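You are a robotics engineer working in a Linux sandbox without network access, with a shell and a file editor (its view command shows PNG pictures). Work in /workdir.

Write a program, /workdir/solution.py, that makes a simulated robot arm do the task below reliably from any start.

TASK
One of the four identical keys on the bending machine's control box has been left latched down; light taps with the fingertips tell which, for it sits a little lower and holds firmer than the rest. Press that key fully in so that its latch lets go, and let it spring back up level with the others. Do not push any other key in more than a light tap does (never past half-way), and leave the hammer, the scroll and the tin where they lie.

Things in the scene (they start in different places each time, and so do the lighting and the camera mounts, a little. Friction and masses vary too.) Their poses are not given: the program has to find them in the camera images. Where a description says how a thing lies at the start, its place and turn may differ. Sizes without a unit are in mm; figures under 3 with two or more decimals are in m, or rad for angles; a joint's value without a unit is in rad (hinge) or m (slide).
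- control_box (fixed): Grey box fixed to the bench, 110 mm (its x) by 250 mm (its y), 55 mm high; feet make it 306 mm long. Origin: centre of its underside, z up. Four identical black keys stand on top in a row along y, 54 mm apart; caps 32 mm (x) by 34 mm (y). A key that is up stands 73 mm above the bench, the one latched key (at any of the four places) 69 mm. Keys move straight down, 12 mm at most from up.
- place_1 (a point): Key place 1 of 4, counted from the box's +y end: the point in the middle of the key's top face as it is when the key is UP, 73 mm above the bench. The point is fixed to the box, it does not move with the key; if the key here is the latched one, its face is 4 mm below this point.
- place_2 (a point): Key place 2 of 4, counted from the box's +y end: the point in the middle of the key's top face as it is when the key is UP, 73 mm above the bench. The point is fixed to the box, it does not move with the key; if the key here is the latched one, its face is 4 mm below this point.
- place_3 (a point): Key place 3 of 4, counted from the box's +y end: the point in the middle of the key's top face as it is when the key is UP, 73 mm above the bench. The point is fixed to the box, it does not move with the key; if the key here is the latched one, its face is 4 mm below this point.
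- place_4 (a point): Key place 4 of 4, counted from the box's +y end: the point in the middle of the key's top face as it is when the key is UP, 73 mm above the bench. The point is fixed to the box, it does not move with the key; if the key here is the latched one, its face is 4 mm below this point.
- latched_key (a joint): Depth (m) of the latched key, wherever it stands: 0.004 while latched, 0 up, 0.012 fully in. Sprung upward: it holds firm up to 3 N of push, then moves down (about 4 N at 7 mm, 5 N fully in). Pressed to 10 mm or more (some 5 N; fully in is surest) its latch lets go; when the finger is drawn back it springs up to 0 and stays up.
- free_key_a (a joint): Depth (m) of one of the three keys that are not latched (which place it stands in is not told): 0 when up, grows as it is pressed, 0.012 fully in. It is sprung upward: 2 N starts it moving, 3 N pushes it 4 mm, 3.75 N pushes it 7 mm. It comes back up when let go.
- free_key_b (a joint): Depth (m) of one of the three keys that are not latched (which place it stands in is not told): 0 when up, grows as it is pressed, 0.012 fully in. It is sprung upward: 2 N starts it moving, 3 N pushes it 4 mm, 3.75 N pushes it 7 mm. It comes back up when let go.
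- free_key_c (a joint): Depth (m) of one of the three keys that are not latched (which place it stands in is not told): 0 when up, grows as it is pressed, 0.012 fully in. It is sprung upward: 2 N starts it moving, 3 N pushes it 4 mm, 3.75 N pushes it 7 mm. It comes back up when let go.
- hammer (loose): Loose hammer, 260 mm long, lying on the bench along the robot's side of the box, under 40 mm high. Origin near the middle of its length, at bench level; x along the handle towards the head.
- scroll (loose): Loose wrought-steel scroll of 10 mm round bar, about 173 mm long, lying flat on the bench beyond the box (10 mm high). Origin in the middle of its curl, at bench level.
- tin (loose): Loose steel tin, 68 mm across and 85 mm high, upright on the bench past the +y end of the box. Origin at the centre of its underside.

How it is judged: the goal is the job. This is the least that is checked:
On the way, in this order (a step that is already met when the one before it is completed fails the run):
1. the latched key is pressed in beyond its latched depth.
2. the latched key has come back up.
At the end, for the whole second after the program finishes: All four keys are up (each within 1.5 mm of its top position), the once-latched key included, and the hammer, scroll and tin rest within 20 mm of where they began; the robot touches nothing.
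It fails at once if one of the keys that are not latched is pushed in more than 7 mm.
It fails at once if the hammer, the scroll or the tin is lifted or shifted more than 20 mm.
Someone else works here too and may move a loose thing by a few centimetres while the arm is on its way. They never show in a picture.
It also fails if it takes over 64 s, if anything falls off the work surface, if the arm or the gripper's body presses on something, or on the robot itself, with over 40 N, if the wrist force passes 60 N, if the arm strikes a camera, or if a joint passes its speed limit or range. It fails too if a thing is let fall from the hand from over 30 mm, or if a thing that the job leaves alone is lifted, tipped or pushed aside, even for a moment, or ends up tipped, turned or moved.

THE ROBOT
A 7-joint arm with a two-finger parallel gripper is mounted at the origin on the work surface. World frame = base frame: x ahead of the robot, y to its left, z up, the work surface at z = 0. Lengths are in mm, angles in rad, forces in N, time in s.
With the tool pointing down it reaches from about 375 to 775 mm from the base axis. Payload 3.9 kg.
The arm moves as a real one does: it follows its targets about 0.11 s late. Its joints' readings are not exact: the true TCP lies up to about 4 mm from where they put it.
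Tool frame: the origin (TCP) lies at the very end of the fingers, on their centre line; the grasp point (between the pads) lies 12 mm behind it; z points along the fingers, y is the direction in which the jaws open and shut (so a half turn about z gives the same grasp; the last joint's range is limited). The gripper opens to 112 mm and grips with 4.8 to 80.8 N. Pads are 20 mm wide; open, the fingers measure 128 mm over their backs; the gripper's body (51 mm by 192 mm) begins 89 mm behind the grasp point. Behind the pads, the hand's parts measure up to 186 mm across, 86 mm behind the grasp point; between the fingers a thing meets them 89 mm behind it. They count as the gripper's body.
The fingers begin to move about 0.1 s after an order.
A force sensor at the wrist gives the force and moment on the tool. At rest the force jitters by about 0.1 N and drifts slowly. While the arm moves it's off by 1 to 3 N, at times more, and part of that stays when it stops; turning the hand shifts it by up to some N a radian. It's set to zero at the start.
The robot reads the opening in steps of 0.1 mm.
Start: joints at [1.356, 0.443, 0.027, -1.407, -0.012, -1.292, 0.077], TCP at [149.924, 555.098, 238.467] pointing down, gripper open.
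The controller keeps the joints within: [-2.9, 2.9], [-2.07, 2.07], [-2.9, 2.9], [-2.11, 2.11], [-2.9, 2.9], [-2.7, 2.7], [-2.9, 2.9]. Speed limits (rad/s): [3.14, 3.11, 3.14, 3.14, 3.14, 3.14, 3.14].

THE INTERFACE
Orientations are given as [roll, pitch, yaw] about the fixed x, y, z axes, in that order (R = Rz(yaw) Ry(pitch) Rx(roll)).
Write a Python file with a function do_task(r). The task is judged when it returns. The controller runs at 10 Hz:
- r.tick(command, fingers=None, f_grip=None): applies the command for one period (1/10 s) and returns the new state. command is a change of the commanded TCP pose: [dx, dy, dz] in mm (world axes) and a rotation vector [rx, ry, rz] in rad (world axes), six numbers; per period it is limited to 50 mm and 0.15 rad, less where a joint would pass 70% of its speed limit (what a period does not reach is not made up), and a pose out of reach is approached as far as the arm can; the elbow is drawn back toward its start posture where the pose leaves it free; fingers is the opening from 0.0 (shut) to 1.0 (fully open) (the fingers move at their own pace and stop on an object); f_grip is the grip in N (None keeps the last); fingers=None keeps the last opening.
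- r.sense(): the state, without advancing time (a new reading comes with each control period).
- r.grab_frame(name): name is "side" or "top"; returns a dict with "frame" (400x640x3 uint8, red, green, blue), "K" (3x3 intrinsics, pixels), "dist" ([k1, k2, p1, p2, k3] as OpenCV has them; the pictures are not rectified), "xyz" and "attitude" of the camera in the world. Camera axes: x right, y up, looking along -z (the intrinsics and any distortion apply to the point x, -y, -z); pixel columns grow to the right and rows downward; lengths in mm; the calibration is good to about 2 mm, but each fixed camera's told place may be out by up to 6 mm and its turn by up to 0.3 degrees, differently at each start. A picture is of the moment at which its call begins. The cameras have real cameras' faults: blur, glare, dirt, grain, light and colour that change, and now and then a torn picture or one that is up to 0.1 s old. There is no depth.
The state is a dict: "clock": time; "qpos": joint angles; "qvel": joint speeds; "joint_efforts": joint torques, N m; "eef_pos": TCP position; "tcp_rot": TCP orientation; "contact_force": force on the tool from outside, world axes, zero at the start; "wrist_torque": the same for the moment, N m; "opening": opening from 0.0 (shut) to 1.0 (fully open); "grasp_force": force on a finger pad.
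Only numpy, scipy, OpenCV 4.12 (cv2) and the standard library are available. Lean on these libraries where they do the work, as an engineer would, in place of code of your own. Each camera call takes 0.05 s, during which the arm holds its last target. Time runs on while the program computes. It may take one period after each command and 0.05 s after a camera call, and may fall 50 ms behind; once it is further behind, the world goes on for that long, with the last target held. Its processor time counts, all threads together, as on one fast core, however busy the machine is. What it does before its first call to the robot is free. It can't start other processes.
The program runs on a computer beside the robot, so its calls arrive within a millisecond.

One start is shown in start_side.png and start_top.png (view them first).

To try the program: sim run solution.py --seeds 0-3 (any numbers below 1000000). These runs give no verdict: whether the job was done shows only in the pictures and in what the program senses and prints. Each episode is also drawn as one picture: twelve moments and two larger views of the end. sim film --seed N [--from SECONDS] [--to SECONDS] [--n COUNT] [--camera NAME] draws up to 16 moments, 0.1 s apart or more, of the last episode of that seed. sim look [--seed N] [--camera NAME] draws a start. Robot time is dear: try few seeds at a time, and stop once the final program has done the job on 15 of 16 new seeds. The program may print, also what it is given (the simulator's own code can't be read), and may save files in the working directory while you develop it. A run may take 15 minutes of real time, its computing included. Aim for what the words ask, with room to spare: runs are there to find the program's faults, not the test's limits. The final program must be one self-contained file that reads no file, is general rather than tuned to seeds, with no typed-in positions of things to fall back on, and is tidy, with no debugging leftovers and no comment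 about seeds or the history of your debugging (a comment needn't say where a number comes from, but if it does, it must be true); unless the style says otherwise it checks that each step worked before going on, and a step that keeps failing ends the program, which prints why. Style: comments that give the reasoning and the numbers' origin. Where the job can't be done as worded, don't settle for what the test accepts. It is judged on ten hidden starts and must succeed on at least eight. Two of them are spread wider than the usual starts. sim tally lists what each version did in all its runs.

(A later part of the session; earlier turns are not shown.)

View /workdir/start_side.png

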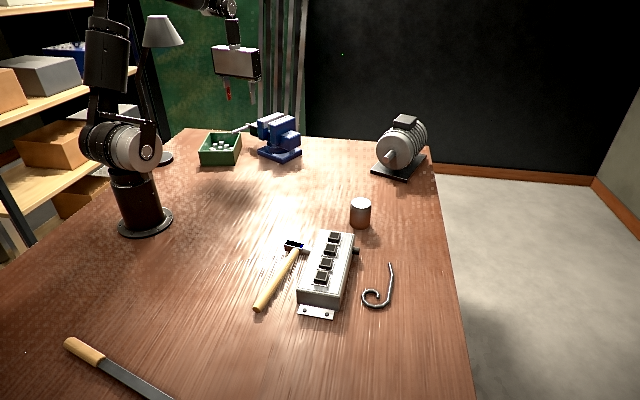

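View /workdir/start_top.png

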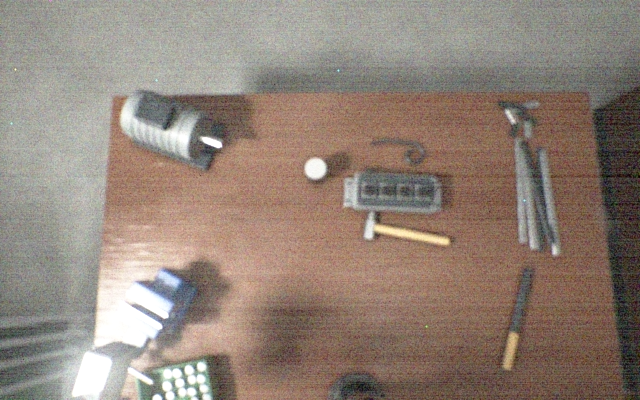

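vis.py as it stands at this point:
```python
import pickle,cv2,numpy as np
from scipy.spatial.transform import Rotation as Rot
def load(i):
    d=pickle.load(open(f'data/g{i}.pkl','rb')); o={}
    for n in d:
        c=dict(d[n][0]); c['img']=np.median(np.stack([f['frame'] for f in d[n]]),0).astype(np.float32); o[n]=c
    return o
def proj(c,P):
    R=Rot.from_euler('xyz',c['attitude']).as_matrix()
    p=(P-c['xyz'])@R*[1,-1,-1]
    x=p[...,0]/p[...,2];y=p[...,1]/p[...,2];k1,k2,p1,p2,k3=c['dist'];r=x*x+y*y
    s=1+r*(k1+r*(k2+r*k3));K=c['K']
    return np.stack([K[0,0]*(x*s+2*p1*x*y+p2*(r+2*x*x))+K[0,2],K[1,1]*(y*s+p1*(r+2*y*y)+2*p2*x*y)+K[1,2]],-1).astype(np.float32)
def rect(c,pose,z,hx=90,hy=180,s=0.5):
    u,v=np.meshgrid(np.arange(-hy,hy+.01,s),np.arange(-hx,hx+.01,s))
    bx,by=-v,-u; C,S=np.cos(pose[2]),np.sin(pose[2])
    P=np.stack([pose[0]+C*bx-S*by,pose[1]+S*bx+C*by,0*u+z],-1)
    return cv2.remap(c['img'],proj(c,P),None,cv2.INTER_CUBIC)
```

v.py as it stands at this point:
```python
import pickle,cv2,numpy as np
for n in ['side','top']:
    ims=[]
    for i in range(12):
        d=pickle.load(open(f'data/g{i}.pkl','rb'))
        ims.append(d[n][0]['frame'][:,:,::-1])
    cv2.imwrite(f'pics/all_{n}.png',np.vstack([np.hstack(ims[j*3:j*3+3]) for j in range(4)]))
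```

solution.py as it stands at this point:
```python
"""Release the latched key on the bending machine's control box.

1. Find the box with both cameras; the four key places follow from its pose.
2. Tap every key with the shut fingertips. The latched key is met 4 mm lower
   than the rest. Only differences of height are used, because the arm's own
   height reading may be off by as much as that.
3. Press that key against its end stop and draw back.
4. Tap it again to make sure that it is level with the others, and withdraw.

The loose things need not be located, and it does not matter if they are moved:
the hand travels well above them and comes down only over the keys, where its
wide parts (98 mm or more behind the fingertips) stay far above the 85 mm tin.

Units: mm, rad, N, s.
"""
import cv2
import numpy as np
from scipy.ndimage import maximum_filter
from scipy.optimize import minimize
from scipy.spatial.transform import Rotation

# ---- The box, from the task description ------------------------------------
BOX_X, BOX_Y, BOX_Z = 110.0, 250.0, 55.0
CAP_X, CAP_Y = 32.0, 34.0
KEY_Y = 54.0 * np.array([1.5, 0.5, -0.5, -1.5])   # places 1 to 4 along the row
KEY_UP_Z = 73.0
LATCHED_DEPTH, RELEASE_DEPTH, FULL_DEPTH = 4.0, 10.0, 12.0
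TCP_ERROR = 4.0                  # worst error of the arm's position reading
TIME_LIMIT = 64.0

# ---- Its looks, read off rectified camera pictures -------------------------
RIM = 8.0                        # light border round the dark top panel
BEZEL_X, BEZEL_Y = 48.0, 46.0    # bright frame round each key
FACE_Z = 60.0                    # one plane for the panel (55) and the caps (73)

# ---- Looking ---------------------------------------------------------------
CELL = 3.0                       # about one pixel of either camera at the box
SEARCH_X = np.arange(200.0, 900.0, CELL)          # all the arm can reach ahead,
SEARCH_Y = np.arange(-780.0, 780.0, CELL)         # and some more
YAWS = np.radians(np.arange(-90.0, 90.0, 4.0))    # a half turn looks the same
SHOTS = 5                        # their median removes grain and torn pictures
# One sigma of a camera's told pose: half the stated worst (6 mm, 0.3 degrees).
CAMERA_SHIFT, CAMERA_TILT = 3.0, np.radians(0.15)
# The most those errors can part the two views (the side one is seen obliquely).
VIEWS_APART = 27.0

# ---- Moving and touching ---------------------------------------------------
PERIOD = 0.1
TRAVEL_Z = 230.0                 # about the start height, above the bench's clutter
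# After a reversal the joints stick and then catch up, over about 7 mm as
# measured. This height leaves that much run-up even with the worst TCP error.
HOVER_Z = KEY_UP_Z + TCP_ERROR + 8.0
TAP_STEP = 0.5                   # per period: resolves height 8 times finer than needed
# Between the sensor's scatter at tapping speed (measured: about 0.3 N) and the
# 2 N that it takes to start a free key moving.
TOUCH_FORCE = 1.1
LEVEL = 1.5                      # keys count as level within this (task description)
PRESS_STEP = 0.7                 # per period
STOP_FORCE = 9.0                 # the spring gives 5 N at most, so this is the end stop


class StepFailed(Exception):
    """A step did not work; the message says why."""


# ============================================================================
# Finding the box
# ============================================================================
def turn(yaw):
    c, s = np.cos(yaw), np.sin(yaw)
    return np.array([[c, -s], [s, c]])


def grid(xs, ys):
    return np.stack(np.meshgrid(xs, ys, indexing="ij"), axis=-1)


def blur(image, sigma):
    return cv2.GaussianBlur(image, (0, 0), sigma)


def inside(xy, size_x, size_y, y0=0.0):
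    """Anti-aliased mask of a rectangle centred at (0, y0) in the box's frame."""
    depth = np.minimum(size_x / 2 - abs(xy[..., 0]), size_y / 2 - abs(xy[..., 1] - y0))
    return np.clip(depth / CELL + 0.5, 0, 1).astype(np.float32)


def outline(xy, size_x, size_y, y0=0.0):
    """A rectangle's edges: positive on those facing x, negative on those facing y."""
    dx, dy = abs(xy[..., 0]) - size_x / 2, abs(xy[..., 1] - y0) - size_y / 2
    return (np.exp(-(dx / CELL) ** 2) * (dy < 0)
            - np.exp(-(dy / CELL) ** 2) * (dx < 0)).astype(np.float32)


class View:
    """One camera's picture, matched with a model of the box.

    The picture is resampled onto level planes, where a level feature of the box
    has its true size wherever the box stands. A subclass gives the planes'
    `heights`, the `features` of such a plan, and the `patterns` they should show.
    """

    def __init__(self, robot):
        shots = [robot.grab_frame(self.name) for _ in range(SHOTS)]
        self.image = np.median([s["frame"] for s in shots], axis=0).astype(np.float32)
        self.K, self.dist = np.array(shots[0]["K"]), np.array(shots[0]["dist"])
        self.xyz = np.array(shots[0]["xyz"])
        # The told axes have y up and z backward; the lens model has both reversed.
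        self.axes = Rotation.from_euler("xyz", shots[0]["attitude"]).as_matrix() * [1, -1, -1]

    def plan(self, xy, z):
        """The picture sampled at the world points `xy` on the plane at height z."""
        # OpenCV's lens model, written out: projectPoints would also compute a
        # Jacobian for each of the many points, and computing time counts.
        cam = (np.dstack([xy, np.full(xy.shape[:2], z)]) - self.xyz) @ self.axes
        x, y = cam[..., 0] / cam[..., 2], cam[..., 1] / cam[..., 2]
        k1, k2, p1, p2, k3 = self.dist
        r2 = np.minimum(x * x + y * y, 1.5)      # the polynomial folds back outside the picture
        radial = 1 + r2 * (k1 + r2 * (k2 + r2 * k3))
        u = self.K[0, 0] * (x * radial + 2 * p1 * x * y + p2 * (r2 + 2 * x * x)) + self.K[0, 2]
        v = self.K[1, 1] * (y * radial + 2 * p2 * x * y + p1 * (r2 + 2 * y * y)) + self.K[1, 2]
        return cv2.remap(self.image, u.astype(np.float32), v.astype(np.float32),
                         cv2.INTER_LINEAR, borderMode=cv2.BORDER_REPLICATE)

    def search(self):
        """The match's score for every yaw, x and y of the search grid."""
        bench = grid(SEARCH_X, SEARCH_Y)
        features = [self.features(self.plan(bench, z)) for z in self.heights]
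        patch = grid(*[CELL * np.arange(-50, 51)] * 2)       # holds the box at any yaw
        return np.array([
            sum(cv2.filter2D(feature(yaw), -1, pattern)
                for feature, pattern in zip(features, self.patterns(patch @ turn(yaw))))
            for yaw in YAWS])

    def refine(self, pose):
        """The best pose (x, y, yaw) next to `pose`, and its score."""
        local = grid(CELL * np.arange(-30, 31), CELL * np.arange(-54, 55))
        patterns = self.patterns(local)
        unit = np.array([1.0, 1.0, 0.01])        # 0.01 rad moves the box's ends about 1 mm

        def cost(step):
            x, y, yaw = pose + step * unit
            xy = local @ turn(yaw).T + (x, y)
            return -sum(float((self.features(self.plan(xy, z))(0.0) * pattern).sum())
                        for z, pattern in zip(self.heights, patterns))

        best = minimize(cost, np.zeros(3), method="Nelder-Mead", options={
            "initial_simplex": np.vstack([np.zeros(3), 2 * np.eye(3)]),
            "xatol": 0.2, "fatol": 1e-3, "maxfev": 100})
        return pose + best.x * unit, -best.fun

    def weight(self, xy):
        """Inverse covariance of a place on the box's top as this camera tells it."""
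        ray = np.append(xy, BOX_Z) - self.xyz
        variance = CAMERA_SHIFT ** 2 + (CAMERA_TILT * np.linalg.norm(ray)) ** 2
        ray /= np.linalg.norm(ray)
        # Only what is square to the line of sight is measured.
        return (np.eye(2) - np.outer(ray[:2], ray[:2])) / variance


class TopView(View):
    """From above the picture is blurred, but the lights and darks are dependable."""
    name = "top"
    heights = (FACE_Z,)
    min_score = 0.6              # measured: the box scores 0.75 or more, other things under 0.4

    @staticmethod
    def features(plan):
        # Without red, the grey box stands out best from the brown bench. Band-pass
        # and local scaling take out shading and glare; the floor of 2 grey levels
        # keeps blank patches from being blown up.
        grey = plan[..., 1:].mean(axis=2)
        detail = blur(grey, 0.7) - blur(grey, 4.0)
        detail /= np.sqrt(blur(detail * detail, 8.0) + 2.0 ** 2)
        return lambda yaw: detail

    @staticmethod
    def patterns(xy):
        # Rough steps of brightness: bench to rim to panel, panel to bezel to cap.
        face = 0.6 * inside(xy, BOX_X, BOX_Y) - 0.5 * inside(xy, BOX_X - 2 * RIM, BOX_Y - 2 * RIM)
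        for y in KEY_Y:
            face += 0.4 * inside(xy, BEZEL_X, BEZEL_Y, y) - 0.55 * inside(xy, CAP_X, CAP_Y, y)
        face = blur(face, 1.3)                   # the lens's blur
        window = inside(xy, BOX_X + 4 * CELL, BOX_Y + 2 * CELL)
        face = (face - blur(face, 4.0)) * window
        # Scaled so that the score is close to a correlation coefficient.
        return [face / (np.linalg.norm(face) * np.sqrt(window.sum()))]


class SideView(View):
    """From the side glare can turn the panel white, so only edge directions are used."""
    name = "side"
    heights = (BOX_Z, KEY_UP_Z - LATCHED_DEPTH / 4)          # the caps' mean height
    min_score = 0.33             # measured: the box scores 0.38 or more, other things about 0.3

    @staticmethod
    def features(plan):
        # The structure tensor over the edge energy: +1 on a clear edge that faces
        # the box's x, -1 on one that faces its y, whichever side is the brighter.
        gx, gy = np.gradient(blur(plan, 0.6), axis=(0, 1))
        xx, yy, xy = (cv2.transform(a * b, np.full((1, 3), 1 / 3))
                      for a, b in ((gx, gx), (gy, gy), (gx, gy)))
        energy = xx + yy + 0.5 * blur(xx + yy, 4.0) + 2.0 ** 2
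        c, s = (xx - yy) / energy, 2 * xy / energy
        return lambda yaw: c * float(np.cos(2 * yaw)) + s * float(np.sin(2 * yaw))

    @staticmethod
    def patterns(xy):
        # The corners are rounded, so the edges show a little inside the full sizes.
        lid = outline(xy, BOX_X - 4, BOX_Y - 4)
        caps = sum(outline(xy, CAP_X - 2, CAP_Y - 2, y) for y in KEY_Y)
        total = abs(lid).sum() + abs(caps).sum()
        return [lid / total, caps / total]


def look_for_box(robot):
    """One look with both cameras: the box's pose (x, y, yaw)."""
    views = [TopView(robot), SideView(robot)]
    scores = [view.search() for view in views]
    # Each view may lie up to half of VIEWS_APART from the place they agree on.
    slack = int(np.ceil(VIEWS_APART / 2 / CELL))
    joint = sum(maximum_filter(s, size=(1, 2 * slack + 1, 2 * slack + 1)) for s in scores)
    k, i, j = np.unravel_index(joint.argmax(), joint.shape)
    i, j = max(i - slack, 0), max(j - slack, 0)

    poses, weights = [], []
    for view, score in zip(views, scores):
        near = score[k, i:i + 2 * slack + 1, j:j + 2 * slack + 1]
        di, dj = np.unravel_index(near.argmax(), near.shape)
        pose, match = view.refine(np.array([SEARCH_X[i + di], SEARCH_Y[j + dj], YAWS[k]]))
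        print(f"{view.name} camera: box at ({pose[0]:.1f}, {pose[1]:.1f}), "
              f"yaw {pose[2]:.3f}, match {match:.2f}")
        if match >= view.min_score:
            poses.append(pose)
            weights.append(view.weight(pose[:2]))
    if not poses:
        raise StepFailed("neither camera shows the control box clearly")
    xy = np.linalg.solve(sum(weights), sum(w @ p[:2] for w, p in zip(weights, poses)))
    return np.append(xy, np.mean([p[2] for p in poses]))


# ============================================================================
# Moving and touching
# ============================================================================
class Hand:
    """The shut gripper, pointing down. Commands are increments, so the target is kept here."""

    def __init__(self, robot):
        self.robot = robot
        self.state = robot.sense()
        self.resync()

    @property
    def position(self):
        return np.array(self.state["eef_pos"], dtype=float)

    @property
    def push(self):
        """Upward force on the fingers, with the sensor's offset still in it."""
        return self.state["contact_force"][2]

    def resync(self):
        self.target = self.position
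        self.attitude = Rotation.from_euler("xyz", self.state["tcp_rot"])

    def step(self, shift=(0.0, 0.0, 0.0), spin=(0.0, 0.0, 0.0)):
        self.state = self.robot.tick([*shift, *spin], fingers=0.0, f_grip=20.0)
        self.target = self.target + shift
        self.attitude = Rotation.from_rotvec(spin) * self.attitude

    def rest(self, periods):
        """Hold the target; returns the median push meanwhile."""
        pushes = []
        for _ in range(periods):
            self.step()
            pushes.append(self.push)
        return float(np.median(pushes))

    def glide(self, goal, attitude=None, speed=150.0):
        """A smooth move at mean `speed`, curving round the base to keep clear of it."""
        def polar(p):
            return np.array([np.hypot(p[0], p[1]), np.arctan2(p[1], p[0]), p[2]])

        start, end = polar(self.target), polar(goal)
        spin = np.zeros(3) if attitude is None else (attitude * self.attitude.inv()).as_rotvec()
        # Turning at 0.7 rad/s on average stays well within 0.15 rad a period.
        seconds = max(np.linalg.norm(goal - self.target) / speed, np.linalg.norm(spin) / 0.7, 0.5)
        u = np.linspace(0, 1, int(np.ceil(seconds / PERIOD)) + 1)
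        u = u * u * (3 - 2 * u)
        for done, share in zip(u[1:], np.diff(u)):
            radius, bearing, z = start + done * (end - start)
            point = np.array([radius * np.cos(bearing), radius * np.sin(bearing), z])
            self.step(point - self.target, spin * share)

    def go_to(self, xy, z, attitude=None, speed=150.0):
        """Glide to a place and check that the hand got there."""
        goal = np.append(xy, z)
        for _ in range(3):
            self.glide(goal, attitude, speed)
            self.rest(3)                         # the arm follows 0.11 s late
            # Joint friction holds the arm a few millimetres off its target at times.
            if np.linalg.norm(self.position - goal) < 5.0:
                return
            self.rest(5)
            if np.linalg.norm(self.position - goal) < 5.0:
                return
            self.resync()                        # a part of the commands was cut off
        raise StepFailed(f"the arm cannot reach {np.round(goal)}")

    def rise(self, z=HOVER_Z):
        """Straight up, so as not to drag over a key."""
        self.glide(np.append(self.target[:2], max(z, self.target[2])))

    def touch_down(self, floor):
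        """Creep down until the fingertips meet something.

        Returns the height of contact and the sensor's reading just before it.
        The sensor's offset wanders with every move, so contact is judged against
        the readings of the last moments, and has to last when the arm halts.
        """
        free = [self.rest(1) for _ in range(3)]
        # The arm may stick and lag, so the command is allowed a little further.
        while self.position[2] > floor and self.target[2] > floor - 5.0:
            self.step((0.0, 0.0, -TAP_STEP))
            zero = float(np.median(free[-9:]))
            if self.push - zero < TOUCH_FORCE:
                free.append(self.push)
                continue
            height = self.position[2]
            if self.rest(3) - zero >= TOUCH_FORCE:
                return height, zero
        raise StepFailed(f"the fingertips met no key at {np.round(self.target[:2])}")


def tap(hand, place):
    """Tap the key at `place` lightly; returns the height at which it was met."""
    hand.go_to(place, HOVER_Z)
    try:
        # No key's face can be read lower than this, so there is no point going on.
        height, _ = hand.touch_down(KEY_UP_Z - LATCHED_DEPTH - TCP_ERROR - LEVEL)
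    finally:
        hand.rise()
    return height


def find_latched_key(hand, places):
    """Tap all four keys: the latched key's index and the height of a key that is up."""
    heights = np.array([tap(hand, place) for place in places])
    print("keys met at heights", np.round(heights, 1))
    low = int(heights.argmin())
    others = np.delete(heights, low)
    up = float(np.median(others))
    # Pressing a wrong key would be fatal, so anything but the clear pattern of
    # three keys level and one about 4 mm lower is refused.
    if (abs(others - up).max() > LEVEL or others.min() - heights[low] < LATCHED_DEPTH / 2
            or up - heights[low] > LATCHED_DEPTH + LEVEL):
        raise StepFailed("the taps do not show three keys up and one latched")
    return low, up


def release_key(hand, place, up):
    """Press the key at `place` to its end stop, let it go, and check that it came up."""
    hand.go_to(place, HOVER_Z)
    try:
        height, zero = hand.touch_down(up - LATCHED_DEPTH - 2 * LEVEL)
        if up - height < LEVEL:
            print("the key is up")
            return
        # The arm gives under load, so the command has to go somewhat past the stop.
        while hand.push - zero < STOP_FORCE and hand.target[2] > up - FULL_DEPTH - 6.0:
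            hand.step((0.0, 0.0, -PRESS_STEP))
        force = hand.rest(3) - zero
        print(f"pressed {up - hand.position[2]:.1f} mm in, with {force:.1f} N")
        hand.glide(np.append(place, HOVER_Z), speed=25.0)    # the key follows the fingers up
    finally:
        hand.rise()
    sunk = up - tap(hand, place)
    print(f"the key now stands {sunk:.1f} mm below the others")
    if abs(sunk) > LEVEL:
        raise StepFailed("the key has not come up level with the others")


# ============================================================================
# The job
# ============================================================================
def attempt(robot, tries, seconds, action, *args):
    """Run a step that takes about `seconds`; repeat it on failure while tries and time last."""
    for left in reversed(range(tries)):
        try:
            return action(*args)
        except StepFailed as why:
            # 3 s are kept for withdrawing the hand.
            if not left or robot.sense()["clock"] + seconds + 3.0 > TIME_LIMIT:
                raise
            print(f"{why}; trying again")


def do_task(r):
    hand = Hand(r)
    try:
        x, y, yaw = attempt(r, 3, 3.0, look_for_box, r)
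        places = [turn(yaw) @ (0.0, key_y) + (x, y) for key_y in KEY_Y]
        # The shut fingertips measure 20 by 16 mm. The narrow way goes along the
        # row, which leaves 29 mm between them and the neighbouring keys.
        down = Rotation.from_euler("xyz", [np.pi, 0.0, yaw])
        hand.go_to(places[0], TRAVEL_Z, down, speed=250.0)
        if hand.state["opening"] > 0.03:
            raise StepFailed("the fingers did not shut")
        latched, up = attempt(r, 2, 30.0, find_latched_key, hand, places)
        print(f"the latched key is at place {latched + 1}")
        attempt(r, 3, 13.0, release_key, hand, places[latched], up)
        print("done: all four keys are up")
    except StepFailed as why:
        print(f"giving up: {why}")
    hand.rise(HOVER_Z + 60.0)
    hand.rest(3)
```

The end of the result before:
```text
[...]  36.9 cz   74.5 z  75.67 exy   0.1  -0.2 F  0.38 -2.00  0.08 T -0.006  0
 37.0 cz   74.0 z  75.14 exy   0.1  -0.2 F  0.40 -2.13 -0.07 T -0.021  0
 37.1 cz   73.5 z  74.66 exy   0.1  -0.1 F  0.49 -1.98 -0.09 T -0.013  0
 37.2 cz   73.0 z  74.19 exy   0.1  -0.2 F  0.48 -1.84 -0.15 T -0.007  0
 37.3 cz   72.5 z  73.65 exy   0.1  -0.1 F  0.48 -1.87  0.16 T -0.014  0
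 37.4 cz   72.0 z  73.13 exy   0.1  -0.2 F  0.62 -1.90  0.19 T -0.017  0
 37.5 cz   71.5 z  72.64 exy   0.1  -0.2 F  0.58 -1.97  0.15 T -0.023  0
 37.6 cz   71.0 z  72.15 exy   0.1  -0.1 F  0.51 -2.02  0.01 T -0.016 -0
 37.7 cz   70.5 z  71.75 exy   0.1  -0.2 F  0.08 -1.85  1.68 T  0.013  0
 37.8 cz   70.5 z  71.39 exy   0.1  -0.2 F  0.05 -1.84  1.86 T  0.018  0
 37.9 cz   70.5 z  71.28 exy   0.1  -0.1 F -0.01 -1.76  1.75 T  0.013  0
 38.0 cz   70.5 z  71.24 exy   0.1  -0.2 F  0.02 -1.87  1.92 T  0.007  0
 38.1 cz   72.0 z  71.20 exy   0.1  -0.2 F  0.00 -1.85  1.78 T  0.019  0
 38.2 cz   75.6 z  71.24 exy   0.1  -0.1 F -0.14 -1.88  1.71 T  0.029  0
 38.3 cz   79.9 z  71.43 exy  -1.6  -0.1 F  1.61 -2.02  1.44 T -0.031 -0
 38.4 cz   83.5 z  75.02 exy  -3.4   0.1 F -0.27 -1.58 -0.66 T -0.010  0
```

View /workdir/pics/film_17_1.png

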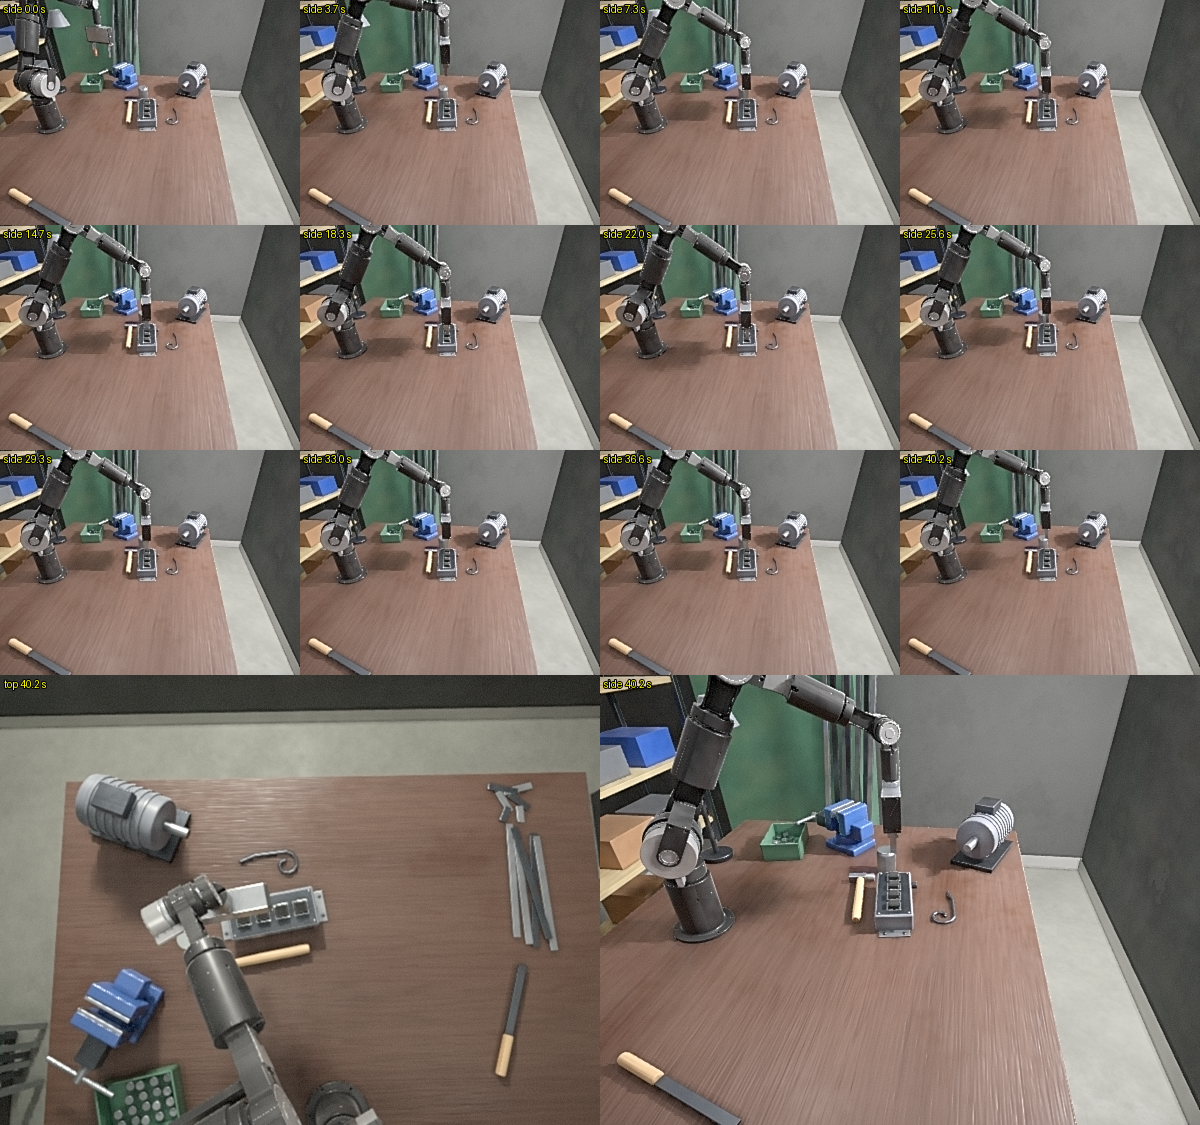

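```bash
cd /workdir; cat > ed.py <<'E'
s=open('solution.py').read()
def rep(a,b):
    global s
    assert s.count(a)==1,a
    s=s.replace(a,b)
rep('''# After a reversal the joints stick and then catch up, over about 7 mm as
# measured. This height leaves that much run-up even with the worst TCP error.
''','''TRAVEL_RADII = (425.0, 700.0)    # well inside the stated reach of 375 to 775
# At the start of a slow move the joints stick and then catch up, mostly within
# 8 mm as measured. This height leaves that run-up even with the worst TCP error.
''')
rep('''TAP_STEP = 0.5                   # per period: resolves height 8 times finer than needed
''','''TAP_STEP = 0.5                   # per period: an eighth of the 4 mm to be told apart
TAP_LAG = 1.2                    # measured lag behind the target when creeping freely
''')
rep('''    def rise(self, z=HOVER_Z):
        """Straight up, so as not to drag over a key."""
        self.glide(np.append(self.target[:2], max(z, self.target[2])))
''','''    def rise(self, z=HOVER_Z, speed=150.0):
        """Straight up, so as not to drag over a key."""
        self.glide(np.append(self.target[:2], max(z, self.target[2])), speed=speed)
''')
rep('''            height = self.position[2]
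            if self.rest(3) - zero''','''            height = self.position[2]
            # Lag stored up by a sticking joint would go on into the key: take it back.
            self.step((0.0, 0.0, max(height - self.target[2] - TAP_LAG, 0.0)))
            if self.rest(3) - zero''')
a=s.index('def release_key');b=s.index('# ====',a)
s=s[:a]+'''def release_key(hand, place, up):
    """Press the key at `place` to its end stop, let it go, and check that it came up."""
    hand.go_to(place, HOVER_Z)
    try:
        height, zero = hand.touch_down(up - LATCHED_DEPTH - 2 * LEVEL)
        if up - height < LATCHED_DEPTH / 2:
            raise StepFailed("the key does not feel latched now, so it is not pressed")
        # The arm lags and gives under load, so the command may go somewhat past the stop.
        while hand.push - zero < STOP_FORCE and hand.target[2] > up - FULL_DEPTH - 6.0:
            hand.step((0.0, 0.0, -PRESS_STEP))
        force = hand.rest(3) - zero
        depth = up - hand.position[2]
        print(f"pressed {depth:.1f} mm in, with {force:.1f} N")
        if depth < RELEASE_DEPTH:
            raise StepFailed("the key did not go in far enough for its latch to let go")
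    finally:
        hand.rise(speed=25.0)                    # slowly: the key follows the fingers up
    sunk = up - tap(hand, place)
    print(f"the key now stands {sunk:.1f} mm below the others")
    if abs(sunk) > LEVEL:
        raise StepFailed("the key has not come up level with the others")


'''+s[b:]
rep('''        hand.go_to(places[0], TRAVEL_Z, down, speed=250.0)
''','''        radius = np.linalg.norm(places[0])
        hand.go_to(places[0] * np.clip(radius, *TRAVEL_RADII) / radius, TRAVEL_Z, down, speed=250.0)
''')
rep('''        latched, up = attempt(r, 2, 30.0, find''','''        # Tapping again takes 20 s, and is of use only with 13 s left for the press.
        latched, up = attempt(r, 2, 33.0, find''')
rep('''"""Run a step that takes about `seconds`; repeat it on failure while tries and time last."""''','''"""Run a step; repeat it on failure while tries last and `seconds` are still to spare."""''')
rep('''        for _ in range(3):
            self.glide(goal, attitude, speed)
            self.rest(3)                         # the arm follows 0.11 s late
            # Joint friction holds the arm a few millimetres off its target at times.
            if np.linalg.norm(self.position - goal) < 5.0:
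                return
            self.rest(5)
            if np.linalg.norm(self.position - goal) < 5.0:
                return
''','''        for _ in range(3):
            self.glide(goal, attitude, speed)
            for _ in range(3):
                self.rest(3)                     # the arm follows 0.11 s late
                # Joint friction holds the arm a few millimetres off its target at times.
                if np.linalg.norm(self.position - goal) < 5.0:
                    return
''')
rep("# The corners are rounded, so the edges show a little inside the full sizes.","# The edges are rounded, so they show a little inside the full sizes.")
open('solution.py','w').write(s)
E
python3 ed.py
cat > t4.py <<'E'
from solution import *
import pickle,io,contextlib
class R:
    def __init__(s,d,cam,mode,px):s.d=d;s.i=0;s.cam=cam;s.mode=mode;s.px=px
    def grab_frame(s,n):
        s.i+=1;f=dict(s.d[n][s.i%5])
        if n==s.cam:
            im=f['frame'].astype(float);yy,xx=np.mgrid[:400,:640]
            if s.mode=='glare': im=im+(400*np.exp(-((xx-s.px[0]+60)**2+(yy-s.px[1])**2)/2/50**2))[...,None]
            if s.mode=='white': im=im+(600*np.exp(-((xx-s.px[0])**2+(yy-s.px[1])**2)/2/70**2))[...,None]
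            if s.mode=='noise': im=im*.4+np.random.randn(400,640,3)*20
            f['frame']=im.clip(0,255).astype(np.uint8)
        return f
import vis
def run(r):
    with contextlib.redirect_stdout(io.StringIO()):
        try:return look_for_box(r)
        except StepFailed:return np.full(3,np.nan)
for i in range(12):
    d=pickle.load(open(f'data/g{i}.pkl','rb'));p=run(R(d,None,0,0));o=[]
    for cam in('top','side'):
        px=vis.proj(d[cam][0],np.array([*p[:2],60]))
        for m in('glare','white','noise'):o.append(np.linalg.norm((run(R(d,cam,m,px))-p)[:2]))
    print(i,np.round(o,1))
E
python3 t4.py; cat solution.py wrap.txt > dev.py; sim run dev.py --seeds 8-10
```

```text
0 [3.5 3.5 0.1 2.4 2.4 0. ]
1 [2.2 2.2 0.1 1.6 1.6 0. ]
2 [4.9 4.9 0.1 2.2 2.2 0.2]
3 [17.9  nan  0.3  5.5  5.5  0.1]
4 [1.9 1.9 0.  1.2 1.2 0.1]
5 [2.4 nan 0.1 1.7 1.7 0.3]
6 [3.6 3.6 0.1 3.5 3.5 0.1]
7 [1.3 1.3 0.1 0.8 0.8 0.1]
8 [7.3 nan 0.1 1.7 1.7 1.7]
9 [5.  5.  0.1 5.8 5.8 0.1]
10 [3.8 3.8 0.  2.2 2.2 0.6]
11 [3.2 3.2 0.1 3.2 3.2 0.1]
seed 8: ran (40.2 s, 1.3 s of it while the program computed)
  peaks (forces smoothed over 0.04 s; joint_speed as a share of its limit): {'wrist_N': 12.55, 'joint_speed': 0.17}
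  printed:
    top camera: box at (586.5, 282.0), yaw 0.079, match 0.84
    side camera: box at (587.7, 273.0), yaw 0.093, match 0.38
    keys met at heights [71.  71.7 67.7 71.7]
    the latched key is at place 3
    pressed 12.1 mm in, with 12.0 N
    the key now stands 0.1 mm below the others
    done: all four keys are up
    log 588
seed 9: ran (40.48 s, 1.28 s of it while the program computed)
  peaks (forces smoothed over 0.04 s; joint_speed as a share of its limit): {'wrist_N': 11.99, 'joint_speed': 0.19}
  printed:
    top camera: box at (586.5, -47.5), yaw 0.609, match 0.87
    side camera: box at (575.9, -49.3), yaw 0.616, match 0.48
    keys met at heights [71.7 71.7 71.7 67.7]
    the latched key is at place 4
    pressed 12.1 mm in, with 11.3 N
    the key now stands 0.1 mm below the others
    done: all four keys are up
    log 627
seed 10: ran (41.26 s, 1.26 s of it while the program computed)
  peaks (forces smoothed over 0.04 s; joint_speed as a share of its limit): {'wrist_N': 13.68, 'joint_speed': 0.19}
  printed:
    top camera: box at (546.8, -145.4), yaw -0.362, match 0.78
    side camera: box at (545.5, -139.3), yaw -0.359, match 0.55
    keys met at heights [71.  71.7 67.8 71.7]
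    the latched key is at place 3
    pressed 12.0 mm in, with 13.3 N
    the key now stands -0.0 mm below the others
    done: all four keys are up
    log 536
seed 8 drawn, picture: /workdir/pics/film_20_8.png
seed 9 drawn, picture: /workdir/pics/film_20_9.png
seed 10 drawn, picture: /workdir/pics/film_20_10.png
3 run
```

```bash
cd /workdir; sim run solution.py --seeds 100-107 | grep -v drawn
```

```text
seed 100: ran (41.06 s, 1.26 s of it while the program computed)
  peaks (forces smoothed over 0.04 s; joint_speed as a share of its limit): {'wrist_N': 13.99, 'joint_speed': 0.16}
  printed:
    top camera: box at (586.5, 47.8), yaw -0.751, match 0.87
    side camera: box at (587.2, 43.4), yaw -0.748, match 0.58
    keys met at heights [71.5 71.7 67.8 71.7]
    the latched key is at place 3
    pressed 12.0 mm in, with 13.6 N
    the key now stands 0.0 mm below the others
    done: all four keys are up
seed 101: ran (41.01 s, 1.21 s of it while the program computed)
  peaks (forces smoothed over 0.04 s; joint_speed as a share of its limit): {'wrist_N': 12.08, 'joint_speed': 0.19}
  printed:
    top camera: box at (698.5, -4.0), yaw 0.100, match 0.88
    side camera: box at (698.9, -12.2), yaw 0.100, match 0.58
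    keys met at heights [71.1 71.7 67.6 71.6]
    the latched key is at place 3
    pressed 12.1 mm in, with 11.2 N
    the key now stands -0.0 mm below the others
    done: all four keys are up
seed 102: ran (40.23 s, 1.23 s of it while the program computed)
  peaks (forces smoothed over 0.04 s; joint_speed as a share of its limit): {'wrist_N': 23.46, 'joint_speed': 0.17}
  printed:
    top camera: box at (462.1, -45.8), yaw -0.318, match 0.84
    side camera: box at (460.2, -62.5), yaw -0.314, match 0.56
    keys met at heights [72.  71.7 71.7 68.1]
    the latched key is at place 4
    pressed 11.9 mm in, with 23.1 N
    the key now stands 0.0 mm below the others
    done: all four keys are up
seed 103: ran (41.0 s, 1.3 s of it while the program computed)
  peaks (forces smoothed over 0.04 s; joint_speed as a share of its limit): {'wrist_N': 14.05, 'joint_speed': 0.2}
  printed:
    top camera: box at (580.2, -151.8), yaw 0.635, match 0.82
    side camera: box at (569.7, -156.7), yaw 0.640, match 0.53
    keys met at heights [71.8 71.7 71.7 67.7]
    the latched key is at place 4
    pressed 12.2 mm in, with 13.2 N
    the key now stands 0.1 mm below the others
    done: all four keys are up
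seed 104: ran (41.3 s, 1.3 s of it while the program computed)
  peaks (forces smoothed over 0.04 s; joint_speed as a share of its limit): {'wrist_N': 13.37, 'joint_speed': 0.15}
  printed:
    top camera: box at (521.1, 58.5), yaw -0.634, match 0.83
    side camera: box at (520.6, 54.1), yaw -0.640, match 0.49
    keys met at heights [67.5 71.8 71.8 71.7]
    the latched key is at place 1
    pressed 12.1 mm in, with 12.8 N
    the key now stands 0.1 mm below the others
    done: all four keys are up
seed 105: ran (40.78 s, 1.27 s of it while the program computed)
  peaks (forces smoothed over 0.04 s; joint_speed as a share of its limit): {'wrist_N': 11.68, 'joint_speed': 0.18}
  printed:
    top camera: box at (596.3, 147.7), yaw -0.305, match 0.86
    side camera: box at (591.1, 131.1), yaw -0.298, match 0.44
    keys met at heights [67.5 71.7 71.7 71.7]
    the latched key is at place 1
    pressed 12.1 mm in, with 11.4 N
    the key now stands 0.1 mm below the others
    done: all four keys are up
seed 106: ran (40.77 s, 1.27 s of it while the program computed)
  peaks (forces smoothed over 0.04 s; joint_speed as a share of its limit): {'wrist_N': 14.06, 'joint_speed': 0.19}
  printed:
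    top camera: box at (545.5, -88.6), yaw -0.089, match 0.88
    side camera: box at (548.9, -95.3), yaw -0.086, match 0.44
    keys met at heights [71.4 71.8 71.7 67.8]
    the latched key is at place 4
    pressed 12.0 mm in, with 13.5 N
    the key now stands 0.0 mm below the others
    done: all four keys are up
seed 107: ran (40.73 s, 1.23 s of it while the program computed)
  peaks (forces smoothed over 0.04 s; joint_speed as a share of its limit): {'wrist_N': 14.67, 'joint_speed': 0.19}
  printed:
    top camera: box at (534.9, -88.8), yaw -0.143, match 0.80
    side camera: box at (535.5, -88.9), yaw -0.137, match 0.59
    keys met at heights [71.6 71.7 67.8 71.7]
    the latched key is at place 3
    pressed 12.0 mm in, with 14.4 N
    the key now stands -0.0 mm below the others
    done: all four keys are up
8 run
```

```bash
cd /workdir; sim run solution.py --seeds 108-115 | grep -v "printed"; sim tally
```

```text
seed 108: ran (40.99 s, 1.29 s of it while the program computed)
  peaks (forces smoothed over 0.04 s; joint_speed as a share of its limit): {'wrist_N': 14.41, 'joint_speed': 0.15}
    top camera: box at (523.0, 89.9), yaw -0.462, match 0.86
    side camera: box at (527.3, 98.0), yaw -0.456, match 0.51
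    keys met at heights [71.8 67.8 71.8 71.7]
    the latched key is at place 2
    pressed 12.0 mm in, with 13.8 N
    the key now stands 0.0 mm below the others
    done: all four keys are up
seed 109: ran (40.33 s, 1.23 s of it while the program computed)
  peaks (forces smoothed over 0.04 s; joint_speed as a share of its limit): {'wrist_N': 15.77, 'joint_speed': 0.17}
    top camera: box at (513.8, 9.3), yaw -0.123, match 0.80
    side camera: box at (516.8, 20.6), yaw -0.123, match 0.46
    keys met at heights [71.4 71.7 67.8 71.7]
    the latched key is at place 3
    pressed 12.0 mm in, with 15.3 N
    the key now stands -0.0 mm below the others
    done: all four keys are up
seed 110: ran (40.63 s, 1.23 s of it while the program computed)
  peaks (forces smoothed over 0.04 s; joint_speed as a share of its limit): {'wrist_N': 13.96, 'joint_speed': 0.18}
    top camera: box at (601.3, 96.0), yaw -0.034, match 0.86
    side camera: box at (617.8, 93.1), yaw -0.017, match 0.47
    keys met at heights [70.9 71.7 67.7 71.7]
    the latched key is at place 3
    pressed 12.0 mm in, with 12.8 N
    the key now stands 0.0 mm below the others
    done: all four keys are up
seed 111: ran (40.87 s, 1.27 s of it while the program computed)
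  peaks (forces smoothed over 0.04 s; joint_speed as a share of its limit): {'wrist_N': 15.74, 'joint_speed': 0.19}
    top camera: box at (500.2, -142.0), yaw 0.398, match 0.79
    side camera: box at (502.9, -138.8), yaw 0.403, match 0.56
    keys met at heights [71.7 67.8 71.7 71.7]
    the latched key is at place 2
    pressed 11.9 mm in, with 15.3 N
    the key now stands -0.0 mm below the others
    done: all four keys are up
seed 112: ran (40.89 s, 1.19 s of it while the program computed)
  peaks (forces smoothed over 0.04 s; joint_speed as a share of its limit): {'wrist_N': 13.36, 'joint_speed': 0.18}
    top camera: box at (586.9, 66.2), yaw -0.444, match 0.84
    side camera: box at (589.7, 52.2), yaw -0.448, match 0.54
    keys met at heights [71.8 67.7 71.7 71.7]
    the latched key is at place 2
    pressed 12.1 mm in, with 12.7 N
    the key now stands 0.1 mm below the others
    done: all four keys are up
seed 113: ran (40.78 s, 1.18 s of it while the program computed)
  peaks (forces smoothed over 0.04 s; joint_speed as a share of its limit): {'wrist_N': 11.85, 'joint_speed': 0.19}
    top camera: box at (633.0, -24.1), yaw 0.203, match 0.75
    side camera: box at (625.0, -30.0), yaw 0.199, match 0.54
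    keys met at heights [71.4 71.7 71.7 67.7]
    the latched key is at place 4
    pressed 12.1 mm in, with 11.7 N
    the key now stands 0.1 mm below the others
    done: all four keys are up
seed 114: ran (40.93 s, 1.23 s of it while the program computed)
  peaks (forces smoothed over 0.04 s; joint_speed as a share of its limit): {'wrist_N': 12.31, 'joint_speed': 0.19}
    top camera: box at (634.1, -34.4), yaw 0.059, match 0.75
    side camera: box at (639.9, -23.8), yaw 0.056, match 0.48
    keys met at heights [71.2 71.7 71.6 67.7]
    the latched key is at place 4
    pressed 12.1 mm in, with 11.8 N
    the key now stands -0.0 mm below the others
    done: all four keys are up
seed 115: ran (40.73 s, 1.23 s of it while the program computed)
  peaks (forces smoothed over 0.04 s; joint_speed as a share of its limit): {'wrist_N': 15.29, 'joint_speed': 0.18}
    top camera: box at (548.9, 17.1), yaw 0.500, match 0.82
    side camera: box at (551.3, 6.9), yaw 0.500, match 0.54
    keys met at heights [67.8 71.7 71.7 71.7]
    the latched key is at place 1
    pressed 11.9 mm in, with 14.9 N
    the key now stands 0.0 mm below the others
    done: all four keys are up
seed 108 drawn, picture: /workdir/pics/film_36_108.png
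seed 109 drawn, picture: /workdir/pics/film_36_109.png
seed 110 drawn, picture: /workdir/pics/film_36_110.png
seed 111 drawn, picture: /workdir/pics/film_36_111.png
seed 112 drawn, picture: /workdir/pics/film_36_112.png
seed 113 drawn, picture: /workdir/pics/film_36_113.png
seed 114 drawn, picture: /workdir/pics/film_36_114.png
seed 115 drawn, picture: /workdir/pics/film_36_115.png
8 run
version 1, grab.py: 12 runs, on seeds 0-11; peak wrist force 0 N, highest fall 0 mm, largest shift of a thing to be left alone 0 mm
version 2, exp1.py: 1 runs, on seeds 1; peak wrist force 3 N, highest fall 0 mm, largest shift of a thing to be left alone 0 mm
version 3, dev.py: 4 runs, on seeds 0-3; peak wrist force 14 N, highest fall 0 mm, largest shift of a thing to be left alone 0 mm
version 4, dev.py: 3 runs, on seeds 8-10; peak wrist force 14 N, highest fall 0 mm, largest shift of a thing to be left alone 0 mm
version 5, solution.py as it stands: 16 runs, on seeds 100-115; peak wrist force 24 N, highest fall 0 mm, largest shift of a thing to be left alone 0 mm
```

View /workdir/pics/film_36_110.png

```bash
cd /workdir; rm -f dev.py exp1.py ed.py wrap.txt grab.py t?.py v.py v2.py vis.py pl.py percep.py poses*.pkl; rm -rf data __pycache__; ls; sed -n '225,400p' solution.py
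```

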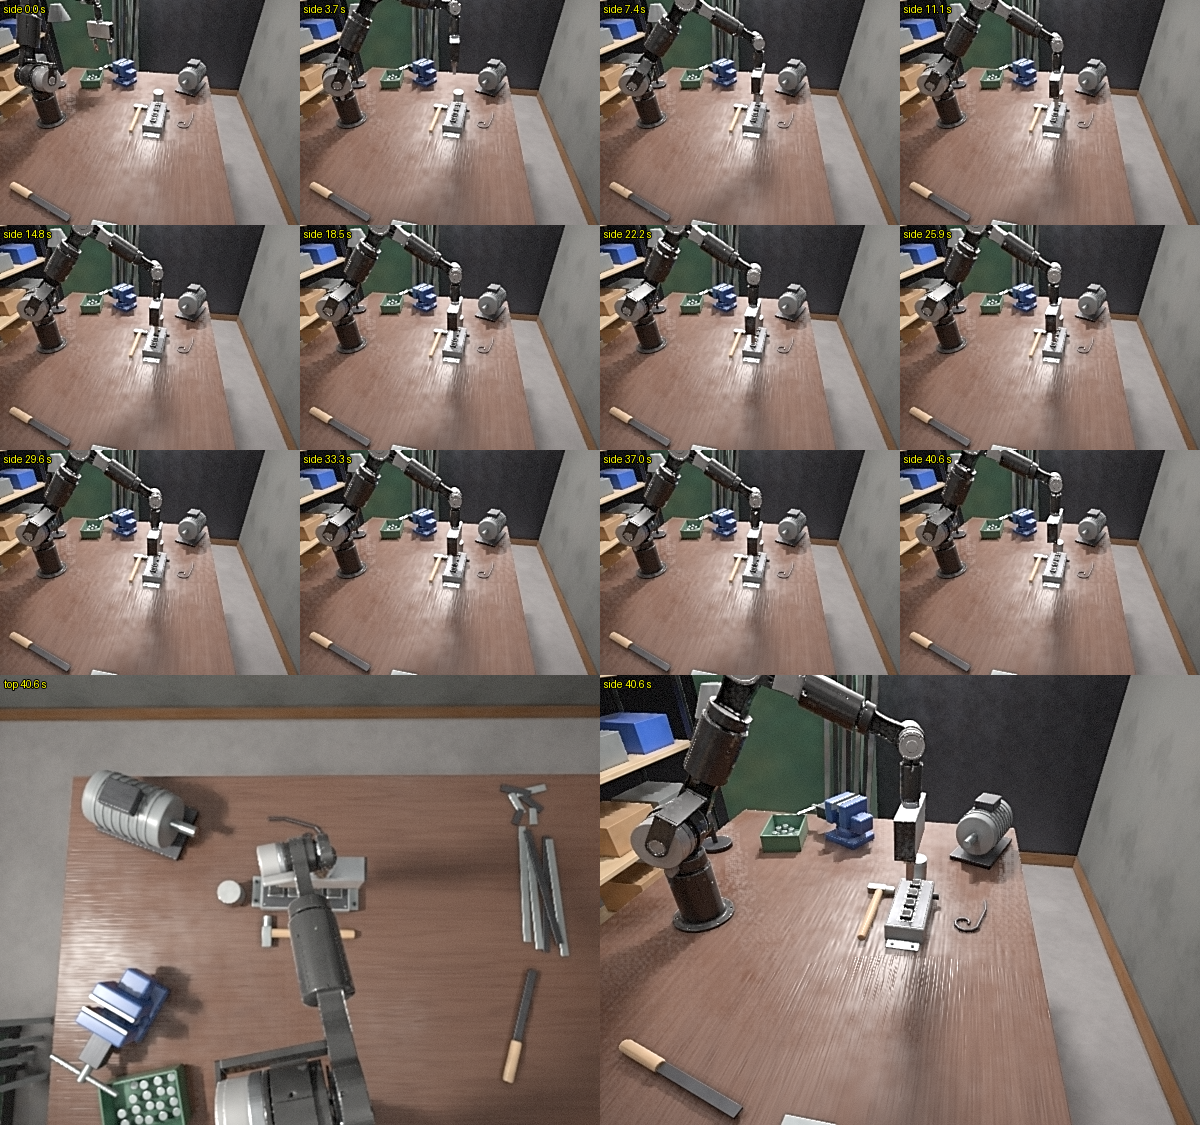

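```text
pics
solution.py
start_side.png
start_top.png
    k, i, j = np.unravel_index(joint.argmax(), joint.shape)
    i, j = max(i - slack, 0), max(j - slack, 0)

    poses, weights = [], []
    for view, score in zip(views, scores):
        near = score[k, i:i + 2 * slack + 1, j:j + 2 * slack + 1]
        di, dj = np.unravel_index(near.argmax(), near.shape)
        pose, match = view.refine(np.array([SEARCH_X[i + di], SEARCH_Y[j + dj], YAWS[k]]))
        print(f"{view.name} camera: box at ({pose[0]:.1f}, {pose[1]:.1f}), "
              f"yaw {pose[2]:.3f}, match {match:.2f}")
        if match >= view.min_score:
            poses.append(pose)
            weights.append(view.weight(pose[:2]))
    if not poses:
        raise StepFailed("neither camera shows the control box clearly")
    xy = np.linalg.solve(sum(weights), sum(w @ p[:2] for w, p in zip(weights, poses)))
    return np.append(xy, np.mean([p[2] for p in poses]))


# ============================================================================
# Moving and touching
# ============================================================================
class Hand:
    """The shut gripper, pointing down. Commands are increments, so the target is kept here."""

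    def __init__(self, robot):
        self.robot = robot
        self.state = robot.sense()
        self.resync()

    @property
    def position(self):
        return np.array(self.state["eef_pos"], dtype=float)

    @property
    def push(self):
        """Upward force on the fingers, with the sensor's offset still in it."""
        return self.state["contact_force"][2]

    def resync(self):
        self.target = self.position
        self.attitude = Rotation.from_euler("xyz", self.state["tcp_rot"])

    def step(self, shift=(0.0, 0.0, 0.0), spin=(0.0, 0.0, 0.0)):
        self.state = self.robot.tick([*shift, *spin], fingers=0.0, f_grip=20.0)
        self.target = self.target + shift
        self.attitude = Rotation.from_rotvec(spin) * self.attitude

    def rest(self, periods):
        """Hold the target; returns the median push meanwhile."""
        pushes = []
        for _ in range(periods):
            self.step()
            pushes.append(self.push)
        return float(np.median(pushes))

    def glide(self, goal, attitude=None, speed=150.0):
        """A smooth move at mean `speed`, curving round the base to keep clear of it."""
        def polar(p):
            return np.array([np.hypot(p[0], p[1]), np.arctan2(p[1], p[0]), p[2]])

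        start, end = polar(self.target), polar(goal)
        spin = np.zeros(3) if attitude is None else (attitude * self.attitude.inv()).as_rotvec()
        # Turning at 0.7 rad/s on average stays well within 0.15 rad a period.
        seconds = max(np.linalg.norm(goal - self.target) / speed, np.linalg.norm(spin) / 0.7, 0.5)
        u = np.linspace(0, 1, int(np.ceil(seconds / PERIOD)) + 1)
        u = u * u * (3 - 2 * u)
        for done, share in zip(u[1:], np.diff(u)):
            radius, bearing, z = start + done * (end - start)
            point = np.array([radius * np.cos(bearing), radius * np.sin(bearing), z])
            self.step(point - self.target, spin * share)

    def go_to(self, xy, z, attitude=None, speed=150.0):
        """Glide to a place and check that the hand got there."""
        goal = np.append(xy, z)
        for _ in range(3):
            self.glide(goal, attitude, speed)
            for _ in range(3):
                self.rest(3)                     # the arm follows 0.11 s late
                # Joint friction holds the arm a few millimetres off its target at times.
                if np.linalg.norm(self.position - goal) < 5.0:
                    return
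            self.resync()                        # a part of the commands was cut off
        raise StepFailed(f"the arm cannot reach {np.round(goal)}")

    def rise(self, z=HOVER_Z, speed=150.0):
        """Straight up, so as not to drag over a key."""
        self.glide(np.append(self.target[:2], max(z, self.target[2])), speed=speed)

    def touch_down(self, floor):
        """Creep down until the fingertips meet something.

        Returns the height of contact and the sensor's reading just before it.
        The sensor's offset wanders with every move, so contact is judged against
        the readings of the last moments, and has to last when the arm halts.
        """
        free = [self.rest(1) for _ in range(3)]
        # The arm may stick and lag, so the command is allowed a little further.
        while self.position[2] > floor and self.target[2] > floor - 5.0:
            self.step((0.0, 0.0, -TAP_STEP))
            zero = float(np.median(free[-9:]))
            if self.push - zero < TOUCH_FORCE:
                free.append(self.push)
                continue
            height = self.position[2]
            # Lag stored up by a sticking joint would go on into the key: take it back.
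            self.step((0.0, 0.0, max(height - self.target[2] - TAP_LAG, 0.0)))
            if self.rest(3) - zero >= TOUCH_FORCE:
                return height, zero
        raise StepFailed(f"the fingertips met no key at {np.round(self.target[:2])}")


def tap(hand, place):
    """Tap the key at `place` lightly; returns the height at which it was met."""
    hand.go_to(place, HOVER_Z)
    try:
        # No key's face can be read lower than this, so there is no point going on.
        height, _ = hand.touch_down(KEY_UP_Z - LATCHED_DEPTH - TCP_ERROR - LEVEL)
    finally:
        hand.rise()
    return height


def find_latched_key(hand, places):
    """Tap all four keys: the latched key's index and the height of a key that is up."""
    heights = np.array([tap(hand, place) for place in places])
    print("keys met at heights", np.round(heights, 1))
    low = int(heights.argmin())
    others = np.delete(heights, low)
    up = float(np.median(others))
    # Pressing a wrong key would be fatal, so anything but the clear pattern of
    # three keys level and one about 4 mm lower is refused.
    if (abs(others - up).max() > LEVEL or others.min() - heights[low] < LATCHED_DEPTH / 2
            or up - heights[low] > LATCHED_DEPTH + LEVEL):
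        raise StepFailed("the taps do not show three keys up and one latched")
    return low, up


def release_key(hand, place, up):
    """Press the key at `place` to its end stop, let it go, and check that it came up."""
    hand.go_to(place, HOVER_Z)
    try:
        height, zero = hand.touch_down(up - LATCHED_DEPTH - 2 * LEVEL)
        if up - height < LATCHED_DEPTH / 2:
            raise StepFailed("the key does not feel latched now, so it is not pressed")
        # The arm lags and gives under load, so the command may go somewhat past the stop.
        while hand.push - zero < STOP_FORCE and hand.target[2] > up - FULL_DEPTH - 6.0:
            hand.step((0.0, 0.0, -PRESS_STEP))
        force = hand.rest(3) - zero
        depth = up - hand.position[2]
        print(f"pressed {depth:.1f} mm in, with {force:.1f} N")
        if depth < RELEASE_DEPTH:
            raise StepFailed("the key did not go in far enough for its latch to let go")
    finally:
        hand.rise(speed=25.0)                    # slowly: the key follows the fingers up
    sunk = up - tap(hand, place)
    print(f"the key now stands {sunk:.1f} mm below the others")
    if abs(sunk) > LEVEL:
        raise StepFailed("the key has not come up level with the others")


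# ============================================================================
# The job
# ============================================================================
def attempt(robot, tries, seconds, action, *args):
    """Run a step; repeat it on failure while tries last and `seconds` are still to spare."""
    for left in reversed(range(tries)):
        try:
            return action(*args)
        except StepFailed as why:
            # 3 s are kept for withdrawing the hand.
            if not left or robot.sense()["clock"] + seconds + 3.0 > TIME_LIMIT:
                raise
            print(f"{why}; trying again")
```

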